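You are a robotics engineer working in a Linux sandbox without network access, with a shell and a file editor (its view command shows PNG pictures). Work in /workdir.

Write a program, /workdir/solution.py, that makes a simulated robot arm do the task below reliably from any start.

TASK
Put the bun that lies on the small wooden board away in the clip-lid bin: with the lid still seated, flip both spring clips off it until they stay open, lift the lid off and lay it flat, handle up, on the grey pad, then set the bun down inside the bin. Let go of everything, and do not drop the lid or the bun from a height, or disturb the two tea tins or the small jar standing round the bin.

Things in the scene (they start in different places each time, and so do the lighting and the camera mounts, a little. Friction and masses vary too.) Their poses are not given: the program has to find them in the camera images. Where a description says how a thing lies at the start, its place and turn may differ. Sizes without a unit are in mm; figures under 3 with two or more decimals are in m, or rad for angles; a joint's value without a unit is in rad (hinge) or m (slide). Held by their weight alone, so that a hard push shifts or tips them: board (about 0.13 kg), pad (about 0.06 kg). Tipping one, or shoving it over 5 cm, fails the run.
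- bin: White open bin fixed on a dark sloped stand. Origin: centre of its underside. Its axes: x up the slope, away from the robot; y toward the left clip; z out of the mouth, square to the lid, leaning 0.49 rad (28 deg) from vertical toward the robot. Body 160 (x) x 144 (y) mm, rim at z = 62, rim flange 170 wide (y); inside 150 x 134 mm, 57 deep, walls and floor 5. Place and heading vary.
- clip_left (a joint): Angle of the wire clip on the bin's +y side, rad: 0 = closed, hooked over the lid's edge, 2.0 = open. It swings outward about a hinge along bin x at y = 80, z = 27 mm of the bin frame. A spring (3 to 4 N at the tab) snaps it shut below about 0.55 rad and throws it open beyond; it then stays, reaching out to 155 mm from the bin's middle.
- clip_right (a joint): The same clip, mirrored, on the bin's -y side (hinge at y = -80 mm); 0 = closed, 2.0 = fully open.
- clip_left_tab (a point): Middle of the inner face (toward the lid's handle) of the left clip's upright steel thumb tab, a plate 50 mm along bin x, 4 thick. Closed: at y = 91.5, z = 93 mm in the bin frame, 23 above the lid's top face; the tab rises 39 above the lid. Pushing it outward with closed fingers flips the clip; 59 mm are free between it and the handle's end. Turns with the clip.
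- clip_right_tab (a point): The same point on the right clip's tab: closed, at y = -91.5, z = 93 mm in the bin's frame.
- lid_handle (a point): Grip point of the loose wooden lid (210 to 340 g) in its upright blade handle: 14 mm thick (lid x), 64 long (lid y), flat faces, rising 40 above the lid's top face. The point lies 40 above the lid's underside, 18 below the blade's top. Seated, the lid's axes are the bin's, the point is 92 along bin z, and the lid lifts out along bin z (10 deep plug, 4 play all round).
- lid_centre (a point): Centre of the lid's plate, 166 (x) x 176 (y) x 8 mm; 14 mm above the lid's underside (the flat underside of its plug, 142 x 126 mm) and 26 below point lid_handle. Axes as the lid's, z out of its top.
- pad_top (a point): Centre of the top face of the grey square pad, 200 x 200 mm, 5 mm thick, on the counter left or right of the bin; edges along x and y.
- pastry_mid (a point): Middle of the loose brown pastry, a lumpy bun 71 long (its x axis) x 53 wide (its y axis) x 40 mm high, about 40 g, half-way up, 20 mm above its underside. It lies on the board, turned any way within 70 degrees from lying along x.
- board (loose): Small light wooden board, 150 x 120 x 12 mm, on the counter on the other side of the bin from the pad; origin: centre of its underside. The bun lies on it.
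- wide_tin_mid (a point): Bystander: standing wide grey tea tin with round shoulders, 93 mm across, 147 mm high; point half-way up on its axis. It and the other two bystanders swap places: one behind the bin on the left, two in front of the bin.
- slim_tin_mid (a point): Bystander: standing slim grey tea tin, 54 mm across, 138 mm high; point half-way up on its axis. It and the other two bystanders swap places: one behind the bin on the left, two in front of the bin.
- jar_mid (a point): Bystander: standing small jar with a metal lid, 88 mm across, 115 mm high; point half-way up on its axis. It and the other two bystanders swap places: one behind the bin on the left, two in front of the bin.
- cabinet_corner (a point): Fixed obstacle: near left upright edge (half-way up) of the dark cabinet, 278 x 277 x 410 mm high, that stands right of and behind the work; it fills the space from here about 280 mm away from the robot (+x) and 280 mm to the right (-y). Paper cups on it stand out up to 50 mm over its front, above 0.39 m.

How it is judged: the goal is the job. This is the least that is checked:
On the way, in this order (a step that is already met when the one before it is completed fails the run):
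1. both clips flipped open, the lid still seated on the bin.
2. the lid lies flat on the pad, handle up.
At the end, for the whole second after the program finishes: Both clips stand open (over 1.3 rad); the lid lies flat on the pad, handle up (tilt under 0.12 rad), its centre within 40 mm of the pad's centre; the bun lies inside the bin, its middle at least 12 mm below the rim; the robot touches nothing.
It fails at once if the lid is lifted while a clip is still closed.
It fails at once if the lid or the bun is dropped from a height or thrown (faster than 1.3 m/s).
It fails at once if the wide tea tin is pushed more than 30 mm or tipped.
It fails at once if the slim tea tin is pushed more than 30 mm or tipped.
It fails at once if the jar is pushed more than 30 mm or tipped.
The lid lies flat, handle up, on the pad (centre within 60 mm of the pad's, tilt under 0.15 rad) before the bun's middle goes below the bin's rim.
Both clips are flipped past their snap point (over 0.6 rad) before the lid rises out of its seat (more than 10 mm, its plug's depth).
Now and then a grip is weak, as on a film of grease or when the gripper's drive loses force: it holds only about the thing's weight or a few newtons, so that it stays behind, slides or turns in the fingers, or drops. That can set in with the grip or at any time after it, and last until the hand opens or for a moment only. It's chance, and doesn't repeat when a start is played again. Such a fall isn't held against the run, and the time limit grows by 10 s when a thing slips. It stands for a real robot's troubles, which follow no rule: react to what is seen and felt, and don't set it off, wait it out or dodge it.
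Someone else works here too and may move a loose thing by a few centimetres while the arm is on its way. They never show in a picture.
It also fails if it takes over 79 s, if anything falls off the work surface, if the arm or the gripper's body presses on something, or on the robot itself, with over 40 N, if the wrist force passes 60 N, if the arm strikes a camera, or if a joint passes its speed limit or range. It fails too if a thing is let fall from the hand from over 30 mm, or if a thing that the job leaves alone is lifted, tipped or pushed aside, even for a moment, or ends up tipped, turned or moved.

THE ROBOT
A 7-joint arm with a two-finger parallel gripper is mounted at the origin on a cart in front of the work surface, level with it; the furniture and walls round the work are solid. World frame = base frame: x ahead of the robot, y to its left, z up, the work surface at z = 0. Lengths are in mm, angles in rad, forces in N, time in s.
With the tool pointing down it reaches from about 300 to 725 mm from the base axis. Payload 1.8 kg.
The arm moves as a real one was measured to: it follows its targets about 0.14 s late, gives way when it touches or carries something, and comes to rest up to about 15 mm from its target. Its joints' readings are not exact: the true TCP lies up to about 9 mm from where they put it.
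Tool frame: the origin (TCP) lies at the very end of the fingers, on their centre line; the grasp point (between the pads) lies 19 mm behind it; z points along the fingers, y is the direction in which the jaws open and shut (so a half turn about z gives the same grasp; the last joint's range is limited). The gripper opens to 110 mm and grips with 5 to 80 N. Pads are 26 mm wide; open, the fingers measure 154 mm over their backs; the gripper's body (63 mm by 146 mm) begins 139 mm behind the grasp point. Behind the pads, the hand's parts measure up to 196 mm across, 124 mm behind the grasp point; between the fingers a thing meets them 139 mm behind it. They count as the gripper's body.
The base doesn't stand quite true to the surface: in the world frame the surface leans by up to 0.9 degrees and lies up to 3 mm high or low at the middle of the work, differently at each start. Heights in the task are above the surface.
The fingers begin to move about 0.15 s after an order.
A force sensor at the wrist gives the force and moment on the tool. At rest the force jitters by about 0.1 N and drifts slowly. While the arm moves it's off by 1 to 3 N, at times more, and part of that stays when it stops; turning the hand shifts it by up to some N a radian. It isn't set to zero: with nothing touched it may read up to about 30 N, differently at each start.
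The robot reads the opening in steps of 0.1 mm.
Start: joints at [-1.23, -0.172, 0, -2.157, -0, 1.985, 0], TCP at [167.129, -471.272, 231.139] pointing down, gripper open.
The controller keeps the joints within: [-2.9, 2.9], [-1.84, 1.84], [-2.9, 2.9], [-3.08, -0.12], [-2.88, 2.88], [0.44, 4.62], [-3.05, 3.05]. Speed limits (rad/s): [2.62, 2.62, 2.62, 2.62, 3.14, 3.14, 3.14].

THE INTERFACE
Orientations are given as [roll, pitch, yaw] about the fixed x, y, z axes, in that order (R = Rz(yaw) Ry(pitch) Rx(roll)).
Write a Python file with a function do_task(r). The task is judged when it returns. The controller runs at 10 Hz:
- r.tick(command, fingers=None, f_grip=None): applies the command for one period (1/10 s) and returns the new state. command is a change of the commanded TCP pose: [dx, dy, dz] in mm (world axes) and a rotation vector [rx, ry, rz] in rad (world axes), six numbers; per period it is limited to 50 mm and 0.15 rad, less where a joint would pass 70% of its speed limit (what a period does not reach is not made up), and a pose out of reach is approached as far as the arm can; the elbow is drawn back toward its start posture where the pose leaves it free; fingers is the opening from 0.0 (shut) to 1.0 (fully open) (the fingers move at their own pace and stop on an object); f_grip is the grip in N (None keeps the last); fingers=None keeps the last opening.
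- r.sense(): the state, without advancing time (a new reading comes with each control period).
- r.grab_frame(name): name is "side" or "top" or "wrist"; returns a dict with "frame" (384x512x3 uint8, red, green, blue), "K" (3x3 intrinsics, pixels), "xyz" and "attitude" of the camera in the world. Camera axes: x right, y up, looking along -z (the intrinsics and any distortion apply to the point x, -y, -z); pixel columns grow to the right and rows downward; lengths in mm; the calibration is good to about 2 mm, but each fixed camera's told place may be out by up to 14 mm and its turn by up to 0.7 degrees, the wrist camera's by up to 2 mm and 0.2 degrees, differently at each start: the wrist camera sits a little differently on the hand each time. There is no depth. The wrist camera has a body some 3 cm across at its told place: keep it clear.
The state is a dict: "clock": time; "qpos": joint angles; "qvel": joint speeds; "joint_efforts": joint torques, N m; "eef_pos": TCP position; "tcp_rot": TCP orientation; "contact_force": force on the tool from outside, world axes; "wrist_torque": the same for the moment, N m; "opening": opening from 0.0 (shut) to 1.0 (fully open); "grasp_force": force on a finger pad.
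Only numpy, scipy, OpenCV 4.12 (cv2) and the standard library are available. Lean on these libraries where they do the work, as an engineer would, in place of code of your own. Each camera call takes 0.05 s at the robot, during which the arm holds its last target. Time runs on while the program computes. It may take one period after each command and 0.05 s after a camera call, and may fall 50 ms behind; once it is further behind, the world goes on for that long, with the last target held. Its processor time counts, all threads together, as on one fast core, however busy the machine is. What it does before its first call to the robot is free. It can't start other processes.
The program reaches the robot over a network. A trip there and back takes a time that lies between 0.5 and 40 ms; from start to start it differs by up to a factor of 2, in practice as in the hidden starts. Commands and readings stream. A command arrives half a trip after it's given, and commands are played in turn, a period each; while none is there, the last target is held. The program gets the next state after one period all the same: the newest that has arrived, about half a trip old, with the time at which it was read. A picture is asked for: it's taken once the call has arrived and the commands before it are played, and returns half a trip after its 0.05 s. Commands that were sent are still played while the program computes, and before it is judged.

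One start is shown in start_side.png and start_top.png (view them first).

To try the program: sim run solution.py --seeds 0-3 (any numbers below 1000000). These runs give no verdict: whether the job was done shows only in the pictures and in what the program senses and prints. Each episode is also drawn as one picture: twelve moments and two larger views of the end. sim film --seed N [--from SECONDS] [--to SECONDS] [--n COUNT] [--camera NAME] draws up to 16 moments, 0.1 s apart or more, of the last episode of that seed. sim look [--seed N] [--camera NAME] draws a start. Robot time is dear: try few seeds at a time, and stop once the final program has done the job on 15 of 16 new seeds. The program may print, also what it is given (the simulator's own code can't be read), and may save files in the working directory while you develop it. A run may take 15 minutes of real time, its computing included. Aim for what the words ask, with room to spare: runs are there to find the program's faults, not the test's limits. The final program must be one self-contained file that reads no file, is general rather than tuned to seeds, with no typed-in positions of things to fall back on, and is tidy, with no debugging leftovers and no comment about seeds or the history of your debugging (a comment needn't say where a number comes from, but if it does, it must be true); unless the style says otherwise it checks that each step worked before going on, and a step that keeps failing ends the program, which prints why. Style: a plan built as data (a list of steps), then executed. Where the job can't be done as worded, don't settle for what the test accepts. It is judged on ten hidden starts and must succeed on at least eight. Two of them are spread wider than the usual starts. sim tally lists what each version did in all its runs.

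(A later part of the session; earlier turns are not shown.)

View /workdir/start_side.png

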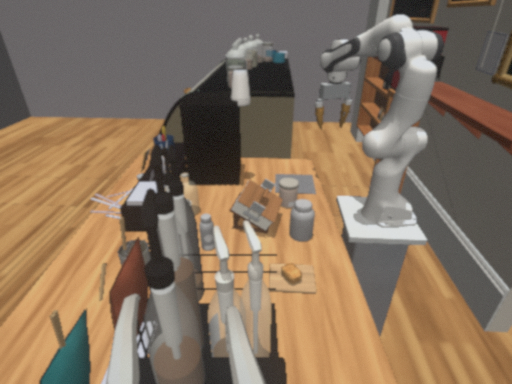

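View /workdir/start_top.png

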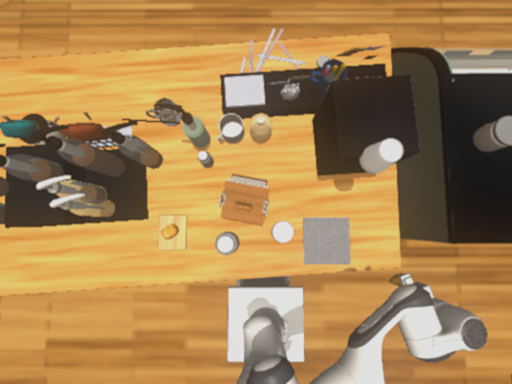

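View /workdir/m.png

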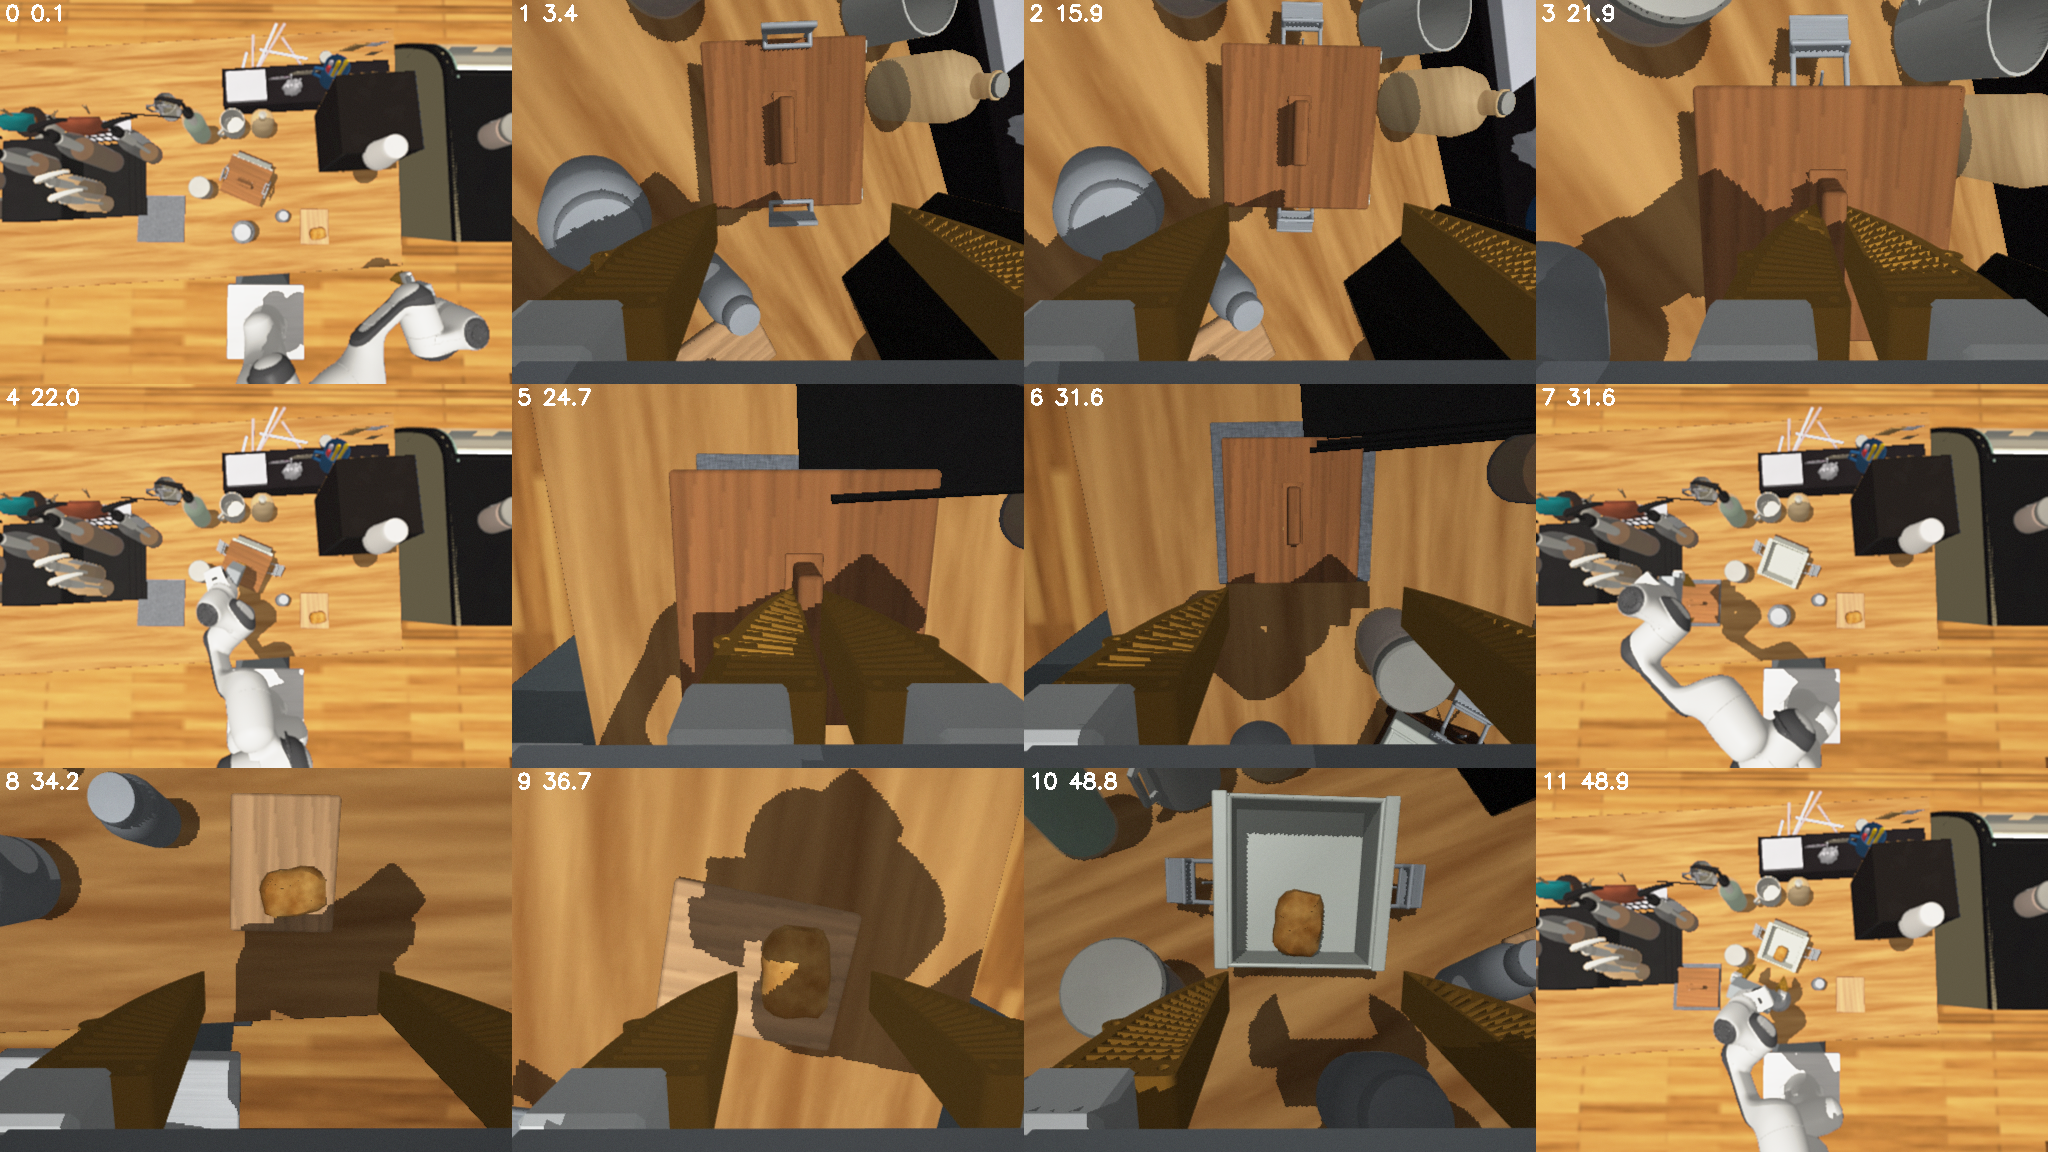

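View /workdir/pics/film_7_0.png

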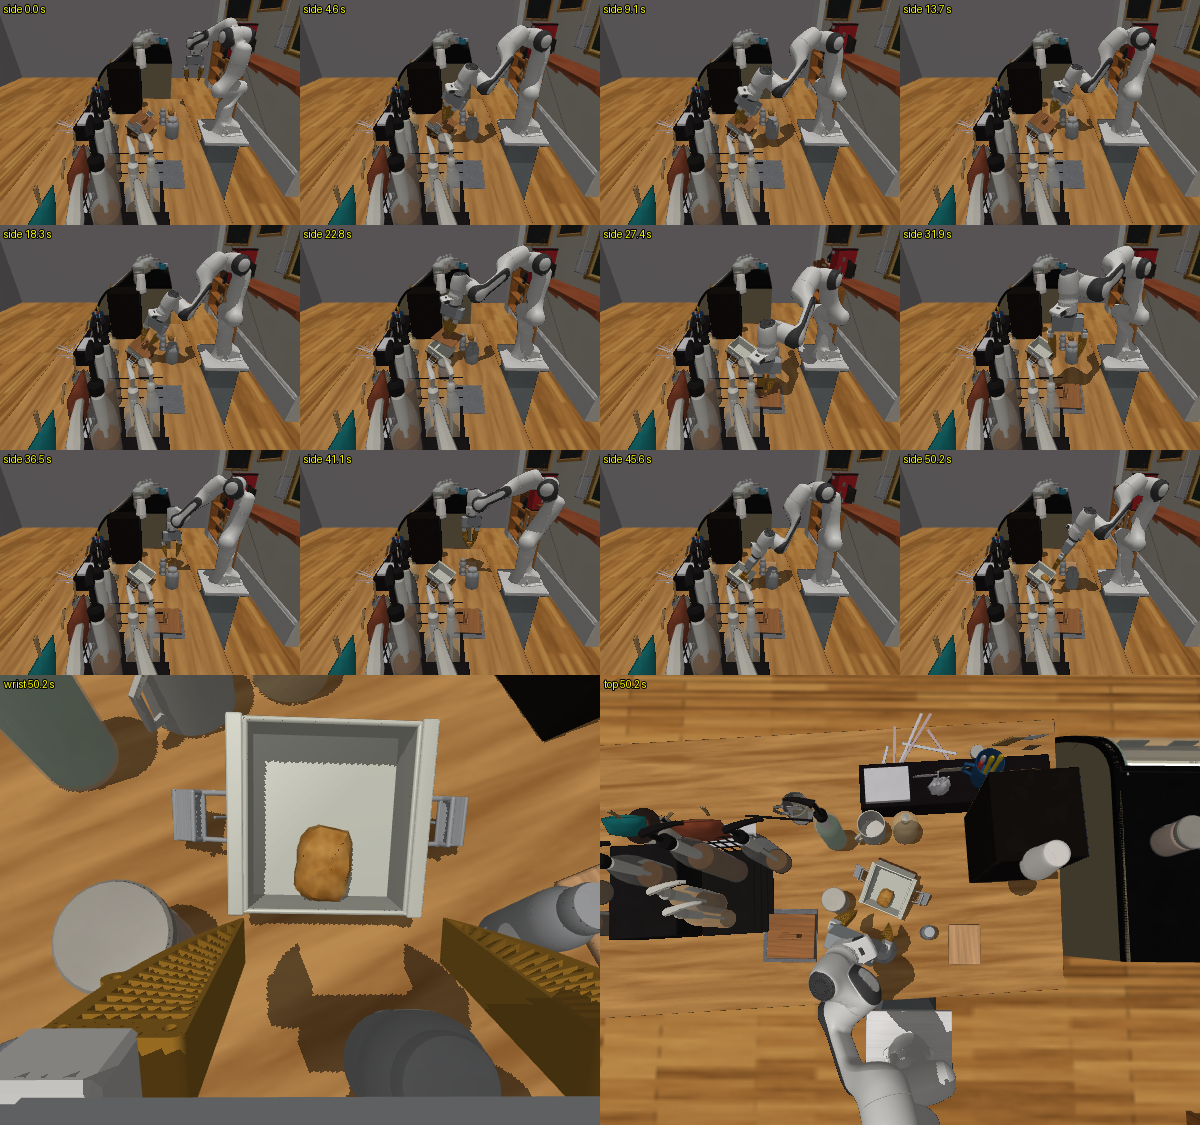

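```bash
cd /workdir; cat > edit1.py <<'E'
s=open('solution.py').read()
def rep(a,b,new):
    global s
    i=s.index(a); j=s.index(b,i); s=s[:i]+new+s[j:]
rep('    def hide_fingers','\n# Overhead camera','''    def hide_hand(self, hand, opening):
        finger = [(-2, 3), (7, 3), (-2, -140), (48, -140)]
        mount = [(-2, -112), (48, -112), (-2, -160), (48, -160)]
        parts = [[[x, side * (opening / 2 + y), z] for x in (-half, half) for y, z in profile]
                 for side in (1, -1) for profile, half in ((finger, 16), (mount, 24))]
        parts.append([[x, y, -158] for x in (-33, 33) for y in (-100, 100)])
        for corners in parts:
            hull = cv2.convexHull(self.project(hand.at(corners)).astype(np.int32))
            cv2.fillConvexPoly(self.visible, hull, 0)

    def lid_like(self, lid_red):
        contrast = max(lid_red - self.counter_red, 0.04)
        return (ramp(cv2.GaussianBlur(self.red, (0, 0), 0.8), lid_red - contrast, lid_red)
                * ramp(self.yellow / self.counter_yellow, 0.35, 0.7))

    def on_plane(self, points, height):
        """Where the lines of sight through points reach a height."""
        rays = points - self.eye
        return self.eye + rays * (height - self.eye[2]) / rays[..., 2:]

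''')
rep('def peak(','def spot_closed_bin','''def peak(score, points, near=None, within=np.inf):
    if near is not None:
        score = np.where(np.linalg.norm((points - near)[..., :2], axis=2) < within, score, -np.inf)
    index = np.unravel_index(np.argmax(score), score.shape)
    return float(score[index]), points[index].copy()


''')
rep('    if near is not None:\n        score[np','def spot_obstacles','''    return peak(score, points, near, 90)


def spot_bun(picture, ruled_out):
    """Score and place of the bun-sized spot that is most yellower than the ring round it."""
    points = counter_map(BOARD_TOP + BUN_HALF[2])
    yellow = picture.sample(picture.yellow, points) / picture.counter_yellow
    distance = np.hypot(*stencil_axes(56))
    score = (mean_over(yellow, distance < 22)
             - mean_over(np.maximum(yellow, 0.7), (distance > 38) & (distance < 54)))
    score[mean_over(yellow, distance < 22) < 1.1] = 0
    for point, radius in ruled_out:
        score[np.linalg.norm((points - picture.on_plane(point, points[0, 0, 2])), axis=2) < radius] = 0
    return peak(score, points)


''')
rep('    rays = points - picture.eye\n    on_counter','\n\ndef clearance','''    off_pad = np.abs(picture.on_plane(points, pad[2]) - pad)[:, :2].max(axis=1) > PAD_HALF + 6
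    return points[off_pad, :2]
''')
s=s.replace('''    values = picture.sample(cv2.merge([*layers, picture.visible]) if isinstance(layers, list)
                            else layers, place((outline + offsets).reshape(-1, 3)))
''','''    values = picture.sample(layers, place((outline + offsets).reshape(-1, 3)))
''').replace('''    """Inside minus outside of each layer across an outline: [frame, gap, point, layer]."""''','''    """Inside minus outside across an outline, as [frame, gap, point, layer].

    The last of the layers is the picture's visibility; hidden points count as no step.
    """''')
rep('    contrast = max(lid_red - picture','    eye = guess','''    layers = cv2.merge([picture.lid_like(lid_red), picture.light, picture.visible])
''')
rep('def fit_bun(','def fit_pad','''def search_lid(picture, lid_red, last_seen, seated):
    """The frame of a lid that has fallen from last_seen: flat, leaning or back on the bin."""
    points = counter_map(60)
    lid_like = picture.sample(picture.lid_like(lid_red) * picture.visible, points)
    blob = mean_over(lid_like, np.hypot(*stencil_axes(76)) < 76)
    _, centre = peak(blob, points, last_seen.origin, 230)
    starts = [(level(picture.on_plane(centre, LID_UNDERSIDE), last_seen.heading), 18, 0.12),
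              (level(picture.on_plane(centre, 70), last_seen.heading), 50, 0.9),
              (Frame(picture.on_plane(centre, seated.origin[2]), seated.rot), 30, 0.35)]
    fits = [fit_lid(picture, lid_red, guess, [45, 45, rise, lean, lean, 0.8], population=100)
            for guess, rise, lean in starts]
    print("search", [(f.origin, round(f.tilt, 2), round(q, 3)) for f, q in fits])  # DEBUG
    return max(fits, key=lambda fit: fit[1])


def fit_bun(picture, guess, spread):
    """The bun's level frame from its outline, whose size gives the distance."""
    angles = np.linspace(0, 2 * np.pi, 36, endpoint=False)
    normals = np.c_[np.cos(angles), np.sin(angles), 0 * angles]
    outline = BUN_HALF * np.sign(normals) * np.abs(normals) ** 0.75
    yellow = np.clip(picture.yellow / picture.counter_yellow, 0.6, 1.35)
    layers = cv2.merge([yellow, picture.visible])
    squarely = Rot.align_vectors([picture.eye - guess.origin], [[0, 0, 1]])[0]

    def score(place):
        return edge_steps(picture, layers, place, outline, normals, [1.5, 3, 6, 14]).mean((1, 2, 3))
    found, quality = fit_frame(score, Frame(guess.origin, squarely * guess.rot), spread)
    return level(found.origin, Frame(found.origin, squarely.inv() * found.rot).heading), quality


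''')
rep('def fit_pad','\n# ---------------------------------------------------------------- the arm','''def fit_pad(picture, lid, near):
    """Score and centre of the pad, from the part of it that the lid leaves in view."""
    points = counter_map(near[2])
    evidence = (picture.pale - (1 - picture.grey)) * picture.visible
    corners = lid.at((LID_HALF + 2) * np.array([[1, 1, 1], [1, -1, 1], [-1, -1, 1], [-1, 1, 1]]))
    cv2.fillConvexPoly(evidence, picture.project(corners).astype(np.int32), 0)
    square = np.max(np.abs(stencil_axes(PAD_HALF)), axis=0) < PAD_HALF
    return peak(mean_over(picture.sample(evidence, points), square), points, near, 80)

''')
rep('    def step(self','    def path(','''    def tracking_error(self):
        """The pose error, with less weight on what may be mere lag behind a moving target."""
        expected = self.trail[-2] + (self.trail[-2] - self.trail[-3]) * (1 - self.LAG)
        error = (expected - hand_pose(self.hand)) * self.SCALE
        recent = (self.trail[-1] - self.trail[0]) * self.SCALE
        motion = np.linalg.norm(recent)
        along = recent * (error @ recent) / (motion ** 2 + 1e-9)
        weighted = along / (1 + (motion / 10) ** 2) + (error - along) / (1 + (motion / 60) ** 2)
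        return weighted / self.SCALE

    def step(self, goal, correct=True):
        if correct:
            error = self.tracking_error()
            self.trim = np.clip(self.trim + 0.28 * error, -self.TRIM_LIMIT, self.TRIM_LIMIT)
            self.nudge = 0.45 * error
        target = goal + self.trim + self.nudge
        turn = pose_rotation(target) * pose_rotation(self.sent).inv()
        self.state = self.robot.tick(np.r_[target[:3] - self.sent[:3], turn.as_rotvec()],
                                     self.fingers, self.grip)
        self.goal, self.sent = goal, target
        self.trail.append(goal)
        self.forces.append(self.state["contact_force"])
        if self.holding and self.opening < 0.4 * self.held_width:
            self.held_width = None
            raise StepFailed("it slipped out of the fingers")

    def wait(self, periods, correct=False):
        for _ in range(periods):
            self.step(self.goal, correct)

    def settle(self, tolerance=3.0):
        for _ in range(12):
            self.step(self.goal)
            if np.linalg.norm((self.goal - hand_pose(self.hand))[:3]) < tolerance:
                return

''')
s=s.replace('''    TRIM_LIMIT = np.array([20, 20, 20, 0.06, 0.06, 0.06])
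''','''    SCALE = np.array([1, 1, 1, 300, 300, 300])         # makes angles comparable with lengths
    TRIM_LIMIT = 18 / SCALE
''').replace('self.trim = np.zeros(6)','self.trim = self.nudge = np.zeros(6)          # integral and proportional corrections')
s=s.replace('''    def tracking_error''','''    @property
    def holding(self):
        return self.held_width is not None

    def tracking_error''')
s=s.replace("0, 0, 0], gain=0)\n                    self.wait(2)","0, 0, 0], correct=False)\n                    self.wait(1)")
s=s.replace('''        self.set_fingers(0, force)
        self.wait(4)''','''        self.set_fingers(0, force)
        self.wait(3)''').replace('''        self.set_fingers(width)
        self.wait(5)''','''        self.set_fingers(width)
        self.wait(4)''')
s=s.replace('''        picture = Picture(self.robot.grab_frame("wrist"))
        self.state = self.robot.sense()
        picture.hide_fingers(self.hand, self.opening)''','''        self.wait(2)
        shot = self.robot.grab_frame("wrist")
        self.state = self.robot.sense()
        picture = Picture(shot)
        picture.hide_hand(self.hand, self.opening)''')
rep('class Job:','\n# ---------------------------------------------------------------- the plan','''class Job:
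    """What is known of the scene, and the ways of looking at it that several steps share."""

    def __init__(self, robot):
        self.arm = Arm(robot)
        self.overhead_shift = np.zeros(3)     # brings the overhead camera into the arm's frame
        self.bin = self.lid = self.bun = None
        self.pad = self.obstacles = None
        self.lid_red = None
        self.turn = None                      # of the hand about the lid's z
        self.lid_in_hand = self.lid_target = None
        self.lid_state = "seen"               # or "touched", "carried", "on pad"
        self.bun_state = "seen"               # or "carried", "in bin"
        self.open_clips = set()
        self.not_bun = []

    def overhead(self):
        return Picture(self.arm.robot.grab_frame("top"), self.overhead_shift)

    def view(self, pose):
        self.arm.set_fingers(JAW_SPAN)
        self.arm.travel(pose)
        return self.arm.look()

    def view_lid(self, height=185):
        """Take a picture from where the whole lid shows above the fingers."""
        return self.view(facing(self.lid, [0, -38 * np.sign(self.turn), height], self.turn))

    def measure_lid_in_hand(self):
        """Update how the lid sits in the fingers; return how far it has slid along them."""
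        picture = self.arm.look()
        hand = self.arm.hand
        lid, quality = fit_lid(picture, self.lid_red, hand @ self.lid_in_hand,
                               [5, 25, 32, 0.5, 0.02, 0.04], population=80)
        if quality > 0.3:
            self.lid_in_hand = hand.inverse() @ lid
        print("in hand", self.lid_in_hand.origin, self.lid_in_hand.rot.as_euler("xyz"), round(quality, 2))  # DEBUG
        return self.lid_in_hand.origin[2] - LID_GRIP_HEIGHT

    def sees_bun_in_bin(self):
        picture = self.view(facing(self.bin, [-55, 0, 165], 0))
        guess = level(self.bin.at([0, 0, BIN_FLOOR + BUN_HALF[2]]), self.bin.heading)
        floor = self.bin.at(patch(np.arange(-72, 73, 2), np.arange(-64, 65, 2), BIN_FLOOR + 20))
        brown = picture.sample((1 - picture.grey) * picture.visible, floor) > 0.7
        print("area", 4 * brown.sum())  # DEBUG
        if 4 * brown.sum() < 1200:            # mm^2; the bun shows at least 1700 from any side
            return False
        guess = Frame(floor[brown].mean(axis=0), guess.rot)
        bun, _ = fit_bun(picture, guess, [15, 15, 45, 0.8, 0.01, np.pi / 2])
        print("in bin", self.bin.local(bun.origin))  # DEBUG
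        return self.bin.local(bun.origin)[2] < BIN_RIM


def survey(job):
    picture = job.overhead()
    quality, job.lid = spot_closed_bin(picture)
    require(quality > 0.8, "the closed bin is not in the overhead picture")
    quality, job.pad = spot_pad(picture)
    require(quality > 0.6, "the pad is not in the overhead picture")
    toward_pad = np.sign(job.pad[1] - job.lid.origin[1]) * np.pi / 2
    job.turn = best_turn(job.lid, HALF_TURNS, toward_pad)
    print("survey", job.lid.origin, round(job.lid.heading, 2), job.pad, round(job.turn, 2))  # DEBUG


def measure_bin(job):
    picture = job.view_lid()
    middle = np.linspace(-45, 45, 20)
    job.lid_red = float(np.median(picture.sample(picture.red, job.lid.at(patch(middle, middle, 4)))))
    lid, quality = fit_lid(picture, job.lid_red, job.lid, [45, 45, 30, 0.008, 0.008, 0.15],
                           clipped=True, population=100)
    print("bin", lid.origin, lid.rot.as_euler("xyz"), np.array([quality, job.lid_red, picture.counter_red]))  # DEBUG
    require(quality > 0.5, "the lid's outline is not clear")
    job.overhead_shift = lid.origin - job.lid.origin
    job.pad = job.pad + job.overhead_shift
    job.lid, job.bin = lid, lid.shifted([0, 0, -SEATED_LID])


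def flip_clip(job, side):
    """Lower the shut fingers between handle and tab, then sweep outward past the snap point."""
    arm = job.arm

    def at(y, z):
        return facing(job.bin, [0, side * y, z], job.turn)
    arm.set_fingers(0, BUN_FORCE)
    arm.move(at(61, 134), speed=250)
    arm.settle(4)
    blocked = arm.feel(at(61, 85), speed=70, limit=8)
    if not blocked:
        arm.settle(4)
        blocked = arm.feel(at(95, 82), at(127, 76), speed=60, limit=18)
    arm.back_off(58)
    require(not blocked, "the fingers ran into something")


def check_clips(job):
    picture = job.view_lid()

    def greyness(points):
        return picture.sample(picture.grey, job.bin.at(points)[None]).mean()
    for side in (1, -1):
        hook = max(greyness(hook_points(side) + [0, y, 0]) for y in range(-6, 7))
        tab = max(greyness(tab_points(side, angle)) for angle in (1.5, 1.75, 2.0))
        print("clip", side, np.array([hook, tab]))  # DEBUG
        if hook < 0.35 and tab > 0.5:
            job.open_clips.add(side)
    require(len(job.open_clips) == 2, "a clip does not stand open")
    lid, quality = fit_lid(picture, job.lid_red, job.lid, [8, 8, 6, 0.008, 0.008, 0.06])
    print("lid", lid.origin, round(quality, 2))  # DEBUG
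    require(quality > 0.45, "the lid is not seated")
    job.lid = lid


def find_lid(job):
    """Measure the lid where a grip or a fall has left it, and see whether that is on the pad."""
    arm = job.arm
    if job.lid_state == "carried":
        fell_from = arm.hand @ job.lid_in_hand
        arm.move(raised(arm.goal, TRAVEL_HEIGHT))
        below = level([*fell_from.origin[:2], 0], fell_from.heading)
        picture = job.view(facing(below, [0, -45 * np.sign(job.turn), 320], job.turn))
        lid, quality = search_lid(picture, job.lid_red, fell_from, job.bin.shifted([0, 0, SEATED_LID]))
        require(quality > 0.35, "it is not to be seen where it fell")
        job.lid, job.lid_state = lid, "touched"
        job.turn = best_turn(lid, HALF_TURNS, arm.goal[5])
    require(job.lid.tilt < 1.0, "it stands too steeply to be gripped")
    picture = job.view_lid(height=210)
    lid, quality = fit_lid(picture, job.lid_red, job.lid, [45, 45, 25, 0.3, 0.3, 0.3], population=100)
    print("lid", lid.origin, np.array([lid.tilt, lid.heading, quality]))  # DEBUG
    if quality < 0.45:
        job.lid_state = "carried"
        raise StepFailed("its outline is not clear")
    job.lid, job.lid_state = lid, "seen"
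    if np.linalg.norm(lid.origin - job.pad) < 90:
        quality, pad = fit_pad(picture, lid, job.pad)
        print("pad", pad, job.pad, round(quality, 2))  # DEBUG
        if quality > 0.06:
            job.pad = pad
        if np.linalg.norm((lid.origin - job.pad)[:2]) < 26 and lid.tilt < 0.1:
            job.lid_state = "on pad"


def grip_lid(job):
    arm = job.arm
    arm.set_fingers(LID_OPENING)
    arm.move(facing(job.lid, [0, 0, 62], job.turn), speed=250)
    arm.settle(4)
    job.lid_state = "touched"
    blocked = arm.feel(facing(job.lid, [0, 0, LID_GRIP_HEIGHT], job.turn), speed=70, limit=8)
    if not blocked:
        arm.settle(2.5)
    height = job.lid.local(arm.hand.origin)[2]
    job.lid_in_hand = arm.hand.inverse() @ job.lid
    width = arm.close(LID_FORCE) if height < LID_GRIP_HEIGHT + 10 else 0
    print("lid width", np.array([width, height, arm.state["grasp_force"]]))  # DEBUG
    if abs(width - HANDLE_THICKNESS) > 6:
        arm.release(LID_OPENING)
        arm.back_off(60)
        raise StepFailed("the fingers missed the handle")
    arm.held_width = width


def lift_lid(job):
    """Draw the lid out along its own axis and see that it has come with the hand."""
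    arm = job.arm
    gripped_at = arm.goal
    arm.back_off(24, speed=50)
    if job.measure_lid_in_hand() > 8:
        arm.feel(gripped_at, speed=40, limit=6)
        arm.release(LID_OPENING)
        arm.back_off(60)
        raise StepFailed("it slid in the fingers")
    job.lid_state = "carried"


def carry_lid(job):
    arm = job.arm
    if np.linalg.norm((arm.hand.origin - job.pad)[:2]) > 200:      # else the arm hides the pad
        picture = job.overhead()
        quality, pad = spot_pad(picture, near=job.pad)
        print("pad", pad, round(quality, 2))  # DEBUG
        if quality > 0.7:
            job.pad = pad
        job.obstacles = spot_obstacles(picture, job.pad)
    spots = [job.pad + [x, y, 0] for x in (0, -8, 8) for y in (0, -8, 8)]
    spot = max(spots, key=lambda p: min(clearance(job.obstacles, level(p), LID_HALF[1]), 20))
    yaw = best_turn(level(spot), np.arange(-2, 2) * np.pi / 2, arm.goal[5])
    job.lid_target = level(spot + [0, 0, LID_UNDERSIDE], yaw - job.turn)
    clear = raised(arm.goal, TRAVEL_HEIGHT)
    arm.move((arm.goal + clear) / 2, clear * [1, 1, 1, 0.3, 0.3, 1],
             facing(level([*spot[:2], TRAVEL_HEIGHT]), [0, 0, 0], yaw), speed=250)


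def lay_lid(job):
    arm = job.arm
    job.measure_lid_in_hand()

    def at(height):
        return hand_pose(job.lid_target.shifted([0, 0, height]) @ job.lid_in_hand.inverse())
    blocked = arm.feel(raised(at(0), TRAVEL_HEIGHT - 25), at(24), speed=180, limit=9)
    require(not blocked, "something is in the way")
    require(arm.feel(at(-30), speed=30, limit=5), "it did not touch down")
    job.lid, job.lid_state = arm.hand @ job.lid_in_hand, "touched"
    print("landed", job.lid.origin, job.lid_target.origin)  # DEBUG
    arm.release(LID_OPENING)
    arm.back_off(50)


def check_lid(job):
    find_lid(job)
    require(job.lid_state == "on pad", "it does not lie flat in the middle of the pad")


def find_bun(job):
    """Spot the bun from overhead, with the arm out of the way over the lid, then look closer."""
    arm = job.arm
    if np.linalg.norm((arm.goal[:3] - job.lid.origin)[:2]) > 100:
        arm.travel(raised(facing(level(job.lid.origin), [0, 0, 0], 0), TRAVEL_HEIGHT))
        arm.wait(2)
    picture = job.overhead()
    job.obstacles = spot_obstacles(picture, job.pad)
    quality, point = spot_bun(picture, [*job.not_bun, (arm.hand.at([0, 0, -60]), 150)])
    print("bun top", round(quality, 2), point)  # DEBUG
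    over_bin = np.abs(job.bin.local(picture.on_plane(point, job.bin.origin[2] + 20))[:2]).max() < 80
    if job.bun_state == "carried" and (over_bin or quality < 0.12) and job.sees_bun_in_bin():
        job.bun_state = "in bin"
        return
    require(quality > 0.12, "it is not in the overhead picture")
    picture = job.view(facing(level([*point[:2], TRAVEL_HEIGHT]), [-40, 0, 0], 0))
    roll = 0.8 if job.bun_state == "carried" else 0.01           # a fallen bun may lie on its side
    job.bun, quality = fit_bun(picture, level(point), [60, 60, 28, roll, 0.01, np.pi / 2])
    print("bun", job.bun.origin, np.array([job.bun.heading, quality]))  # DEBUG
    if quality < 0.12:
        job.not_bun.append((point, 40))
        raise StepFailed("the spot seen from overhead is not the bun")


def choose_bun_grip(job):
    """Turn and opening: across the bun's width, unless that brings the hand too near a tin."""
    def room(grip):
        turn, opening = grip
        footprint = level(job.bun.origin, job.bun.heading + turn)
        return min(clearance(job.obstacles, footprint, [22, opening / 2 + 36]), 15)
    turn, opening = max([(0, 84), (0, 72), (0.3, 80), (-0.3, 80), (np.pi / 2, 94)], key=room)
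    print("grip", turn, opening, round(room((turn, opening))))  # DEBUG
    return best_turn(job.bun, [turn, turn + np.pi], 0), opening


def aim_at_bun(job):
    """Hover over the bun until a fresh picture shows it where it was expected."""
    arm = job.arm
    roll = 0.8 if job.bun_state == "carried" else 0.01
    for _ in range(3):
        turn, opening = choose_bun_grip(job)
        arm.set_fingers(opening)
        hover = facing(job.bun, [0, 0, 45], turn)
        arm.move(raised(hover, arm.goal[2] - 30), hover, speed=250)
        expected = job.bun
        job.bun, quality = fit_bun(arm.look(), expected, [55, 55, 15, roll, 0.01, 0.6])
        print("bun", job.bun.origin, np.array([job.bun.heading, quality]))  # DEBUG
        require(quality > 0.12, "it is no longer there")
        if np.linalg.norm((job.bun.origin - expected.origin)[:2]) < 8:
            job.turn = turn
            return
    raise StepFailed("it keeps moving")


def grip_bun(job):
    arm = job.arm
    opening = arm.opening
    arm.feel(facing(job.bun, [0, 0, 25], job.turn), facing(job.bun, [0, 0, -BUN_GRIP_DEPTH], job.turn),
             speed=60, limit=5)
    width = arm.close(BUN_FORCE) if arm.hand.origin[2] < job.bun.origin[2] + 3 else 0
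    print("bun width", np.array([width, arm.state["grasp_force"]]), arm.hand.origin)  # DEBUG
    if not 30 < width < 80:
        arm.release(opening)
        arm.back_off(60)
        raise StepFailed("the fingers missed it")
    arm.held_width, job.bun_state = width, "carried"


def carry_bun(job):
    arm = job.arm
    arm.back_off(30, speed=100)
    arm.travel(facing(job.bin, [BUN_PLACE, 0, 110], 0), speed=300)


def lay_bun(job):
    """Lower the bun onto the sloping floor near its low wall, so that it has no room to roll."""
    arm = job.arm
    picture = arm.look()
    in_fingers = level(arm.hand.at([0, 0, -BUN_GRIP_DEPTH]), job.bin.heading)
    bun, quality = fit_bun(picture, in_fingers, [30, 4, 10, 0.01, 0.01, 0.3])
    offset = arm.hand.local(bun.origin)[0] if quality > 0.1 else 0
    print("bun in hand", arm.hand.local(bun.origin), round(quality, 2))  # DEBUG

    def at(height):
        return facing(job.bin, [BUN_PLACE - offset, 0, height], 0)
    landed = (arm.feel(at(90), at(36), speed=100, limit=6)
              or arm.feel(at(BIN_FLOOR - 8), speed=30, limit=4))
    height = job.bin.local(arm.hand.origin)[2]
    print("bun landed", landed, job.bin.local(arm.hand.origin))  # DEBUG
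    require(height < BIN_RIM - 15, "it caught on the rim")
    arm.release(min(arm.opening + 28, 92))
    arm.back_off(90, speed=150)


def check_bun(job):
    require(job.sees_bun_in_bin(), "it does not lie in the bin")
    job.bun_state = "in bin"

''')
rep('class Step(','def do_task','''class Step(NamedTuple):
    name: str
    action: Callable
    back_to: Optional[str] = None        # where to go on after a failure; by default this step
    unless: Callable = lambda job: False


def lid_laid(job):
    return job.lid_state == "on pad"


def lid_laid_or_held(job):
    return lid_laid(job) or job.arm.holding


def bun_laid(job):
    return job.bun_state == "in bin"


def bun_laid_or_held(job):
    return bun_laid(job) or job.arm.holding


PLAN = [
    Step("survey the counter", survey),
    Step("measure the bin", measure_bin),
    Step("flip the left clip", partial(flip_clip, side=1), unless=lambda job: 1 in job.open_clips),
    Step("flip the right clip", partial(flip_clip, side=-1), unless=lambda job: -1 in job.open_clips),
    Step("check the clips", check_clips, "flip the left clip"),
    Step("find the lid", find_lid, unless=lambda job: job.lid_state == "seen" or job.arm.holding),
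    Step("grip the lid", grip_lid, "find the lid", lid_laid_or_held),
    Step("lift the lid", lift_lid, "find the lid", lid_laid),
    Step("carry the lid", carry_lid, "find the lid", lid_laid),
    Step("lay the lid on the pad", lay_lid, "find the lid", lid_laid),
    Step("check the lid", check_lid, "find the lid", lid_laid),
    Step("find the bun", find_bun, unless=bun_laid_or_held),
    Step("aim at the bun", aim_at_bun, "find the bun", bun_laid_or_held),
    Step("grip the bun", grip_bun, "find the bun", bun_laid_or_held),
    Step("carry the bun", carry_bun, "find the bun", bun_laid),
    Step("lay the bun in the bin", lay_bun, "find the bun", bun_laid),
    Step("check the bun", check_bun, "find the bun", bun_laid),
]


''')
s=s.replace('if step.unless and getattr(job, step.unless):','if step.unless(job):').replace('step.action(job, *step.args)','step.action(job)')
s=s.replace('from typing','from functools import partial\nfrom typing').replace('BIN_FLOOR = 5                      #','BIN_FLOOR, BIN_RIM = 5, 62         #')
s=s.replace('LID_OPENING = 50\n','BUN_PLACE = -22                    # where the bun is set down, along the bin\'s x\nHALF_TURNS = (np.pi / 2, -np.pi / 2)   # of the hand about the lid\'s z: jaws across the handle\nLID_OPENING = 50\n')
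s=s.replace('''        print(f"{job.arm.state['clock']:5.1f} {step.name}")  # DEBUG''','''        print(f"[{job.arm.state['clock']:.1f} {step.name}]", end=" ")  # DEBUG''')
open('solution.py','w').write(s)
E
python3 edit1.py; time sh dev.sh 1-4
```

```text
seed 1: ran (44.06 s, 0.54 s of it while the program computed)
  peaks (forces smoothed over 0.04 s; joint_speed as a share of its limit): {'wrist_N': 11.13, 'joint_speed': 0.37}
  printed:
    REC 5553798888
    [0.0 survey the counter] survey [632.   -36.   114.23] 0.35 [480. 244.   5.] -1.57
    [0.0 measure the bin] bin [643.56 -55.14 115.02] [-0.   -0.49  0.36] [1.02 0.19 0.03]
    [2.8 flip the left clip] [8.0 flip the right clip] [13.6 check the clips] clip 1 [0. 1.]
    clip -1 [0. 1.]
    lid [643.51 -55.01 113.77] 0.94
    [14.9 grip the lid] lid width [11.78 11.52 60.  ]
    [18.1 lift the lid] in hand [-0.87 -0.81 11.15] [ 3.13  0.01 -1.57] 0.61
    [19.3 carry the lid] pad [492. 224.   5.] 0.97
    [21.6 lay the lid on the pad] in hand [-0.82 -1.06  9.62] [ 3.13  0.02 -1.57] 0.62
    landed [493.83 223.79  24.45] [492. 224.  19.]
    [26.2 check the lid] lid [494.45 224.67  22.29] [0.   1.57 1.04]
    pad [500. 236.   5.] [492. 224.   5.] 0.13
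    [27.4 find the bun] bun top 0.51 [ 504. -416.   32.]
    bun [ 516.44 -415.05   37.65] [0.13 0.41]
    [30.2 aim at the bun] grip 0 84 15
    bun [ 516.29 -414.61   40.02] [0.12 0.4 ]
    [31.6 grip the bun] bun width [48.5 25. ] [ 514.92 -413.31   28.05]
    [33.7 carry the bun] [36.9 lay the bun in the bin] bun in hand [ -0.03   0.36 -10.78] 0.21
    bun landed True [-19.99  -0.52  16.02]
    [41.5 check the bun] area 3164
    in bin [-41.1   -5.51  11.47]
    Done: the clips are open, the lid is on the pad and the bun is in the bin.
    max|q7| 1.2081918781588392
seed 2: ran (56.1 s, 0.82 s of it while the program computed)
  peaks (forces smoothed over 0.04 s; joint_speed as a share of its limit): {'wrist_N': 22.78, 'joint_speed': 0.41}; upsets: ['pad was moved 19 mm at 23.1 s']
  printed:
    REC 5553800027
    [0.0 survey the counter] survey [552.    -4.   114.23] -0.35 [404. 356.   5.] 1.57
    [0.0 measure the bin] bin [543.2   -2.03 114.25] [-0.   -0.49 -0.34] [1.07 0.08 0.01]
    [3.4 flip the left clip] [8.7 flip the right clip] [14.3 check the clips] clip 1 [0.   0.99]
    clip -1 [0.   0.99]
    lid [543.15  -1.7  114.59] 1.0
    [15.4 grip the lid] lid width [11.78 11.43 59.99]
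    [18.6 lift the lid] in hand [-1.29  1.12 12.67] [-3.14 -0.    1.57] 0.66
    [19.8 carry the lid] pad [396. 356.   5.] 0.93
    [22.4 lay the lid on the pad] in hand [-1.81  0.32 12.2 ] [-3.12  0.01  1.57] 0.65
    landed [396.57 356.26  23.61] [396. 356.  19.]
    [26.6 check the lid] lid [398.4  357.5   23.01] [ 0.02 -0.01  1.09]
    pad [420. 340.   5.] [396. 356.   5.] 0.22
    27.8 s: could not check the lid: it does not lie flat in the middle of the pad
    [27.8 grip the lid] lid width [11.32 12.88 60.  ]
    [31.1 lift the lid] in hand [-2.24  0.69 12.79] [-3.13  0.02  1.57] 0.67
    [32.3 carry the lid] [33.6 lay the lid on the pad] in hand [-2.19  0.92 10.71] [3.13 0.01 1.57] 0.62
    landed [421.3  340.98  24.83] [420. 340.  19.]
    [38.0 check the lid] lid [422.49 341.51  22.32] [ 0.03 -0.01  1.06]
    pad [412. 348.   5.] [420. 340.   5.] 0.13
    [39.2 find the bun] bun top 0.5 [ 408. -324.   32.]
    bun [ 407.83 -328.74   30.04] [-0.6   0.54]
    [41.9 aim at the bun] grip 0 84 15
    bun [ 406.65 -327.5    31.86] [-0.6   0.56]
    [43.5 grip the bun] bun width [47.58 24.96] [ 407.68 -327.38   20.31]
    [45.6 carry the bun] [48.9 lay the bun in the bin] bun in hand [ -0.9    0.36 -11.76] 0.31
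    bun landed True [-21.07   2.76  14.36]
    [53.4 check the bun] area 3196
    in bin [-39.24   3.02  22.1 ]
    Done: the clips are open, the lid is on the pad and the bun is in the bin.
    max|q7| 1.4356032740337685
seed 3: ran (54.49 s, 0.68 s of it while the program computed)
  peaks (forces smoothed over 0.04 s; joint_speed as a share of its limit): {'wrist_N': 13.86, 'joint_speed': 0.48}; upsets: ['pad was moved 25 mm at 9.3 s']
  printed:
    REC 5553840919
    [0.0 survey the counter] survey [588.     4.   114.23] 0.07 [ 468. -300.    5.] -1.57
    [0.0 measure the bin] bin [588.44  18.81 113.93] [ 0.01 -0.49  0.06] [ 1.09  0.08 -0.01]
    [2.9 flip the left clip] [8.1 flip the right clip] [13.7 check the clips] clip 1 [0.   0.91]
    clip -1 [0.   0.89]
    lid [588.7   18.83 114.41] 1.03
    [15.1 grip the lid] lid width [12.01 10.68 59.94]
    [18.4 lift the lid] in hand [ 0.83 -1.26 36.68] [ 3.12 -0.02 -1.56] 0.68
    22.2 s: could not lift the lid: it slid in the fingers
    [22.2 find the lid] lid [588.5   18.14 113.85] [0.52 0.07 1.06]
    [23.4 grip the lid] lid width [11.32 10.53 60.  ]
    [26.9 lift the lid] in hand [ 0.46 -0.25 11.83] [-3.14 -0.01 -1.57] 0.65
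    [28.1 carry the lid] pad [ 456. -264.    5.] 0.95
    [30.3 lay the lid on the pad] in hand [0.55 0.66 9.52] [-3.14 -0.   -1.57] 0.61
    landed [ 457.41 -265.33   18.04] [ 456. -264.   19.]
    [35.0 check the lid] lid [ 459.44 -264.86   16.29] [0.04 0.01 1.07]
    pad [ 460. -268.    5.] [ 456. -264.    5.] 0.12
    [36.3 find the bun] bun top 0.51 [504. 364.  32.]
    bun [506.68 372.15  38.12] [-1.43  0.55]
    [38.9 aim at the bun] grip 0 84 15
    bun [505.21 373.4   37.07] [-1.38  0.57]
    [41.6 grip the bun] bun width [47.58 25.  ] [505.16 373.53  25.24]
    [43.7 carry the bun] [47.3 lay the bun in the bin] bun in hand [ -0.21   2.05 -12.05] 0.31
    bun landed True [-21.22   0.63  14.8 ]
    [51.9 check the bun] area 3232
    in bin [-35.72  -2.32  19.56]
    Done: the clips are open, the lid is on the pad and the bun is in the bin.
    max|q7| 2.057348679126696
seed 4: ran (44.44 s, 0.49 s of it while the program computed)
  peaks (forces smoothed over 0.04 s; joint_speed as a share of its limit): {'wrist_N': 12.21, 'joint_speed': 0.42}
  printed:
    REC 5553799020
    [0.0 survey the counter] survey [588.   -52.   114.23] -0.35 [436. 272.   5.] 1.57
    [0.0 measure the bin] bin [602.83 -52.11 117.61] [-0.01 -0.48 -0.33] [ 0.98  0.11 -0.  ]
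    [3.3 flip the left clip] [8.6 flip the right clip] [14.1 check the clips] clip 1 [0. 1.]
    clip -1 [0.02 0.99]
    lid [602.65 -52.05 117.57] 0.73
    [15.2 grip the lid] lid width [11.78 11.29 59.99]
    [18.7 lift the lid] in hand [-1.05  0.45 11.3 ] [3.1  0.01 1.57] 0.63
    [19.9 carry the lid] pad [448. 272.   5.] 0.97
    [22.3 lay the lid on the pad] in hand [-0.66 -0.62 11.72] [-3.12 -0.01  1.57] 0.65
    landed [448.7  271.97  24.01] [448. 272.  19.]
    [26.6 check the lid] lid [450.16 272.22  23.25] [0.02 0.01 1.05]
    pad [448. 280.   5.] [448. 272.   5.] 0.13
    [27.8 find the bun] bun top 0.57 [ 420. -380.   32.]
    bun [ 421.18 -389.97   38.05] [-0.17  0.54]
    [30.4 aim at the bun] grip 0 84 15
    bun [ 420.22 -389.75   39.23] [-0.16  0.55]
    [31.8 grip the bun] bun width [48.38 24.9 ] [ 421.19 -387.49   27.9 ]
    [33.9 carry the bun] [37.2 lay the bun in the bin] bun in hand [ -2.07   0.42 -13.09] 0.25
    bun landed True [-17.92   1.57  12.95]
    [41.9 check the bun] area 3128
    in bin [-37.82   0.39  15.02]
    Done: the clips are open, the lid is on the pad and the bun is in the bin.
    max|q7| 1.398493302997092
seed 1 drawn, picture: /workdir/pics/film_11_1.png
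seed 2 drawn, picture: /workdir/pics/film_11_2.png
seed 3 drawn, picture: /workdir/pics/film_11_3.png
seed 4 drawn, picture: /workdir/pics/film_11_4.png
4 run

real	1m12.659s
user	0m0.046s
sys	0m0.008s
```

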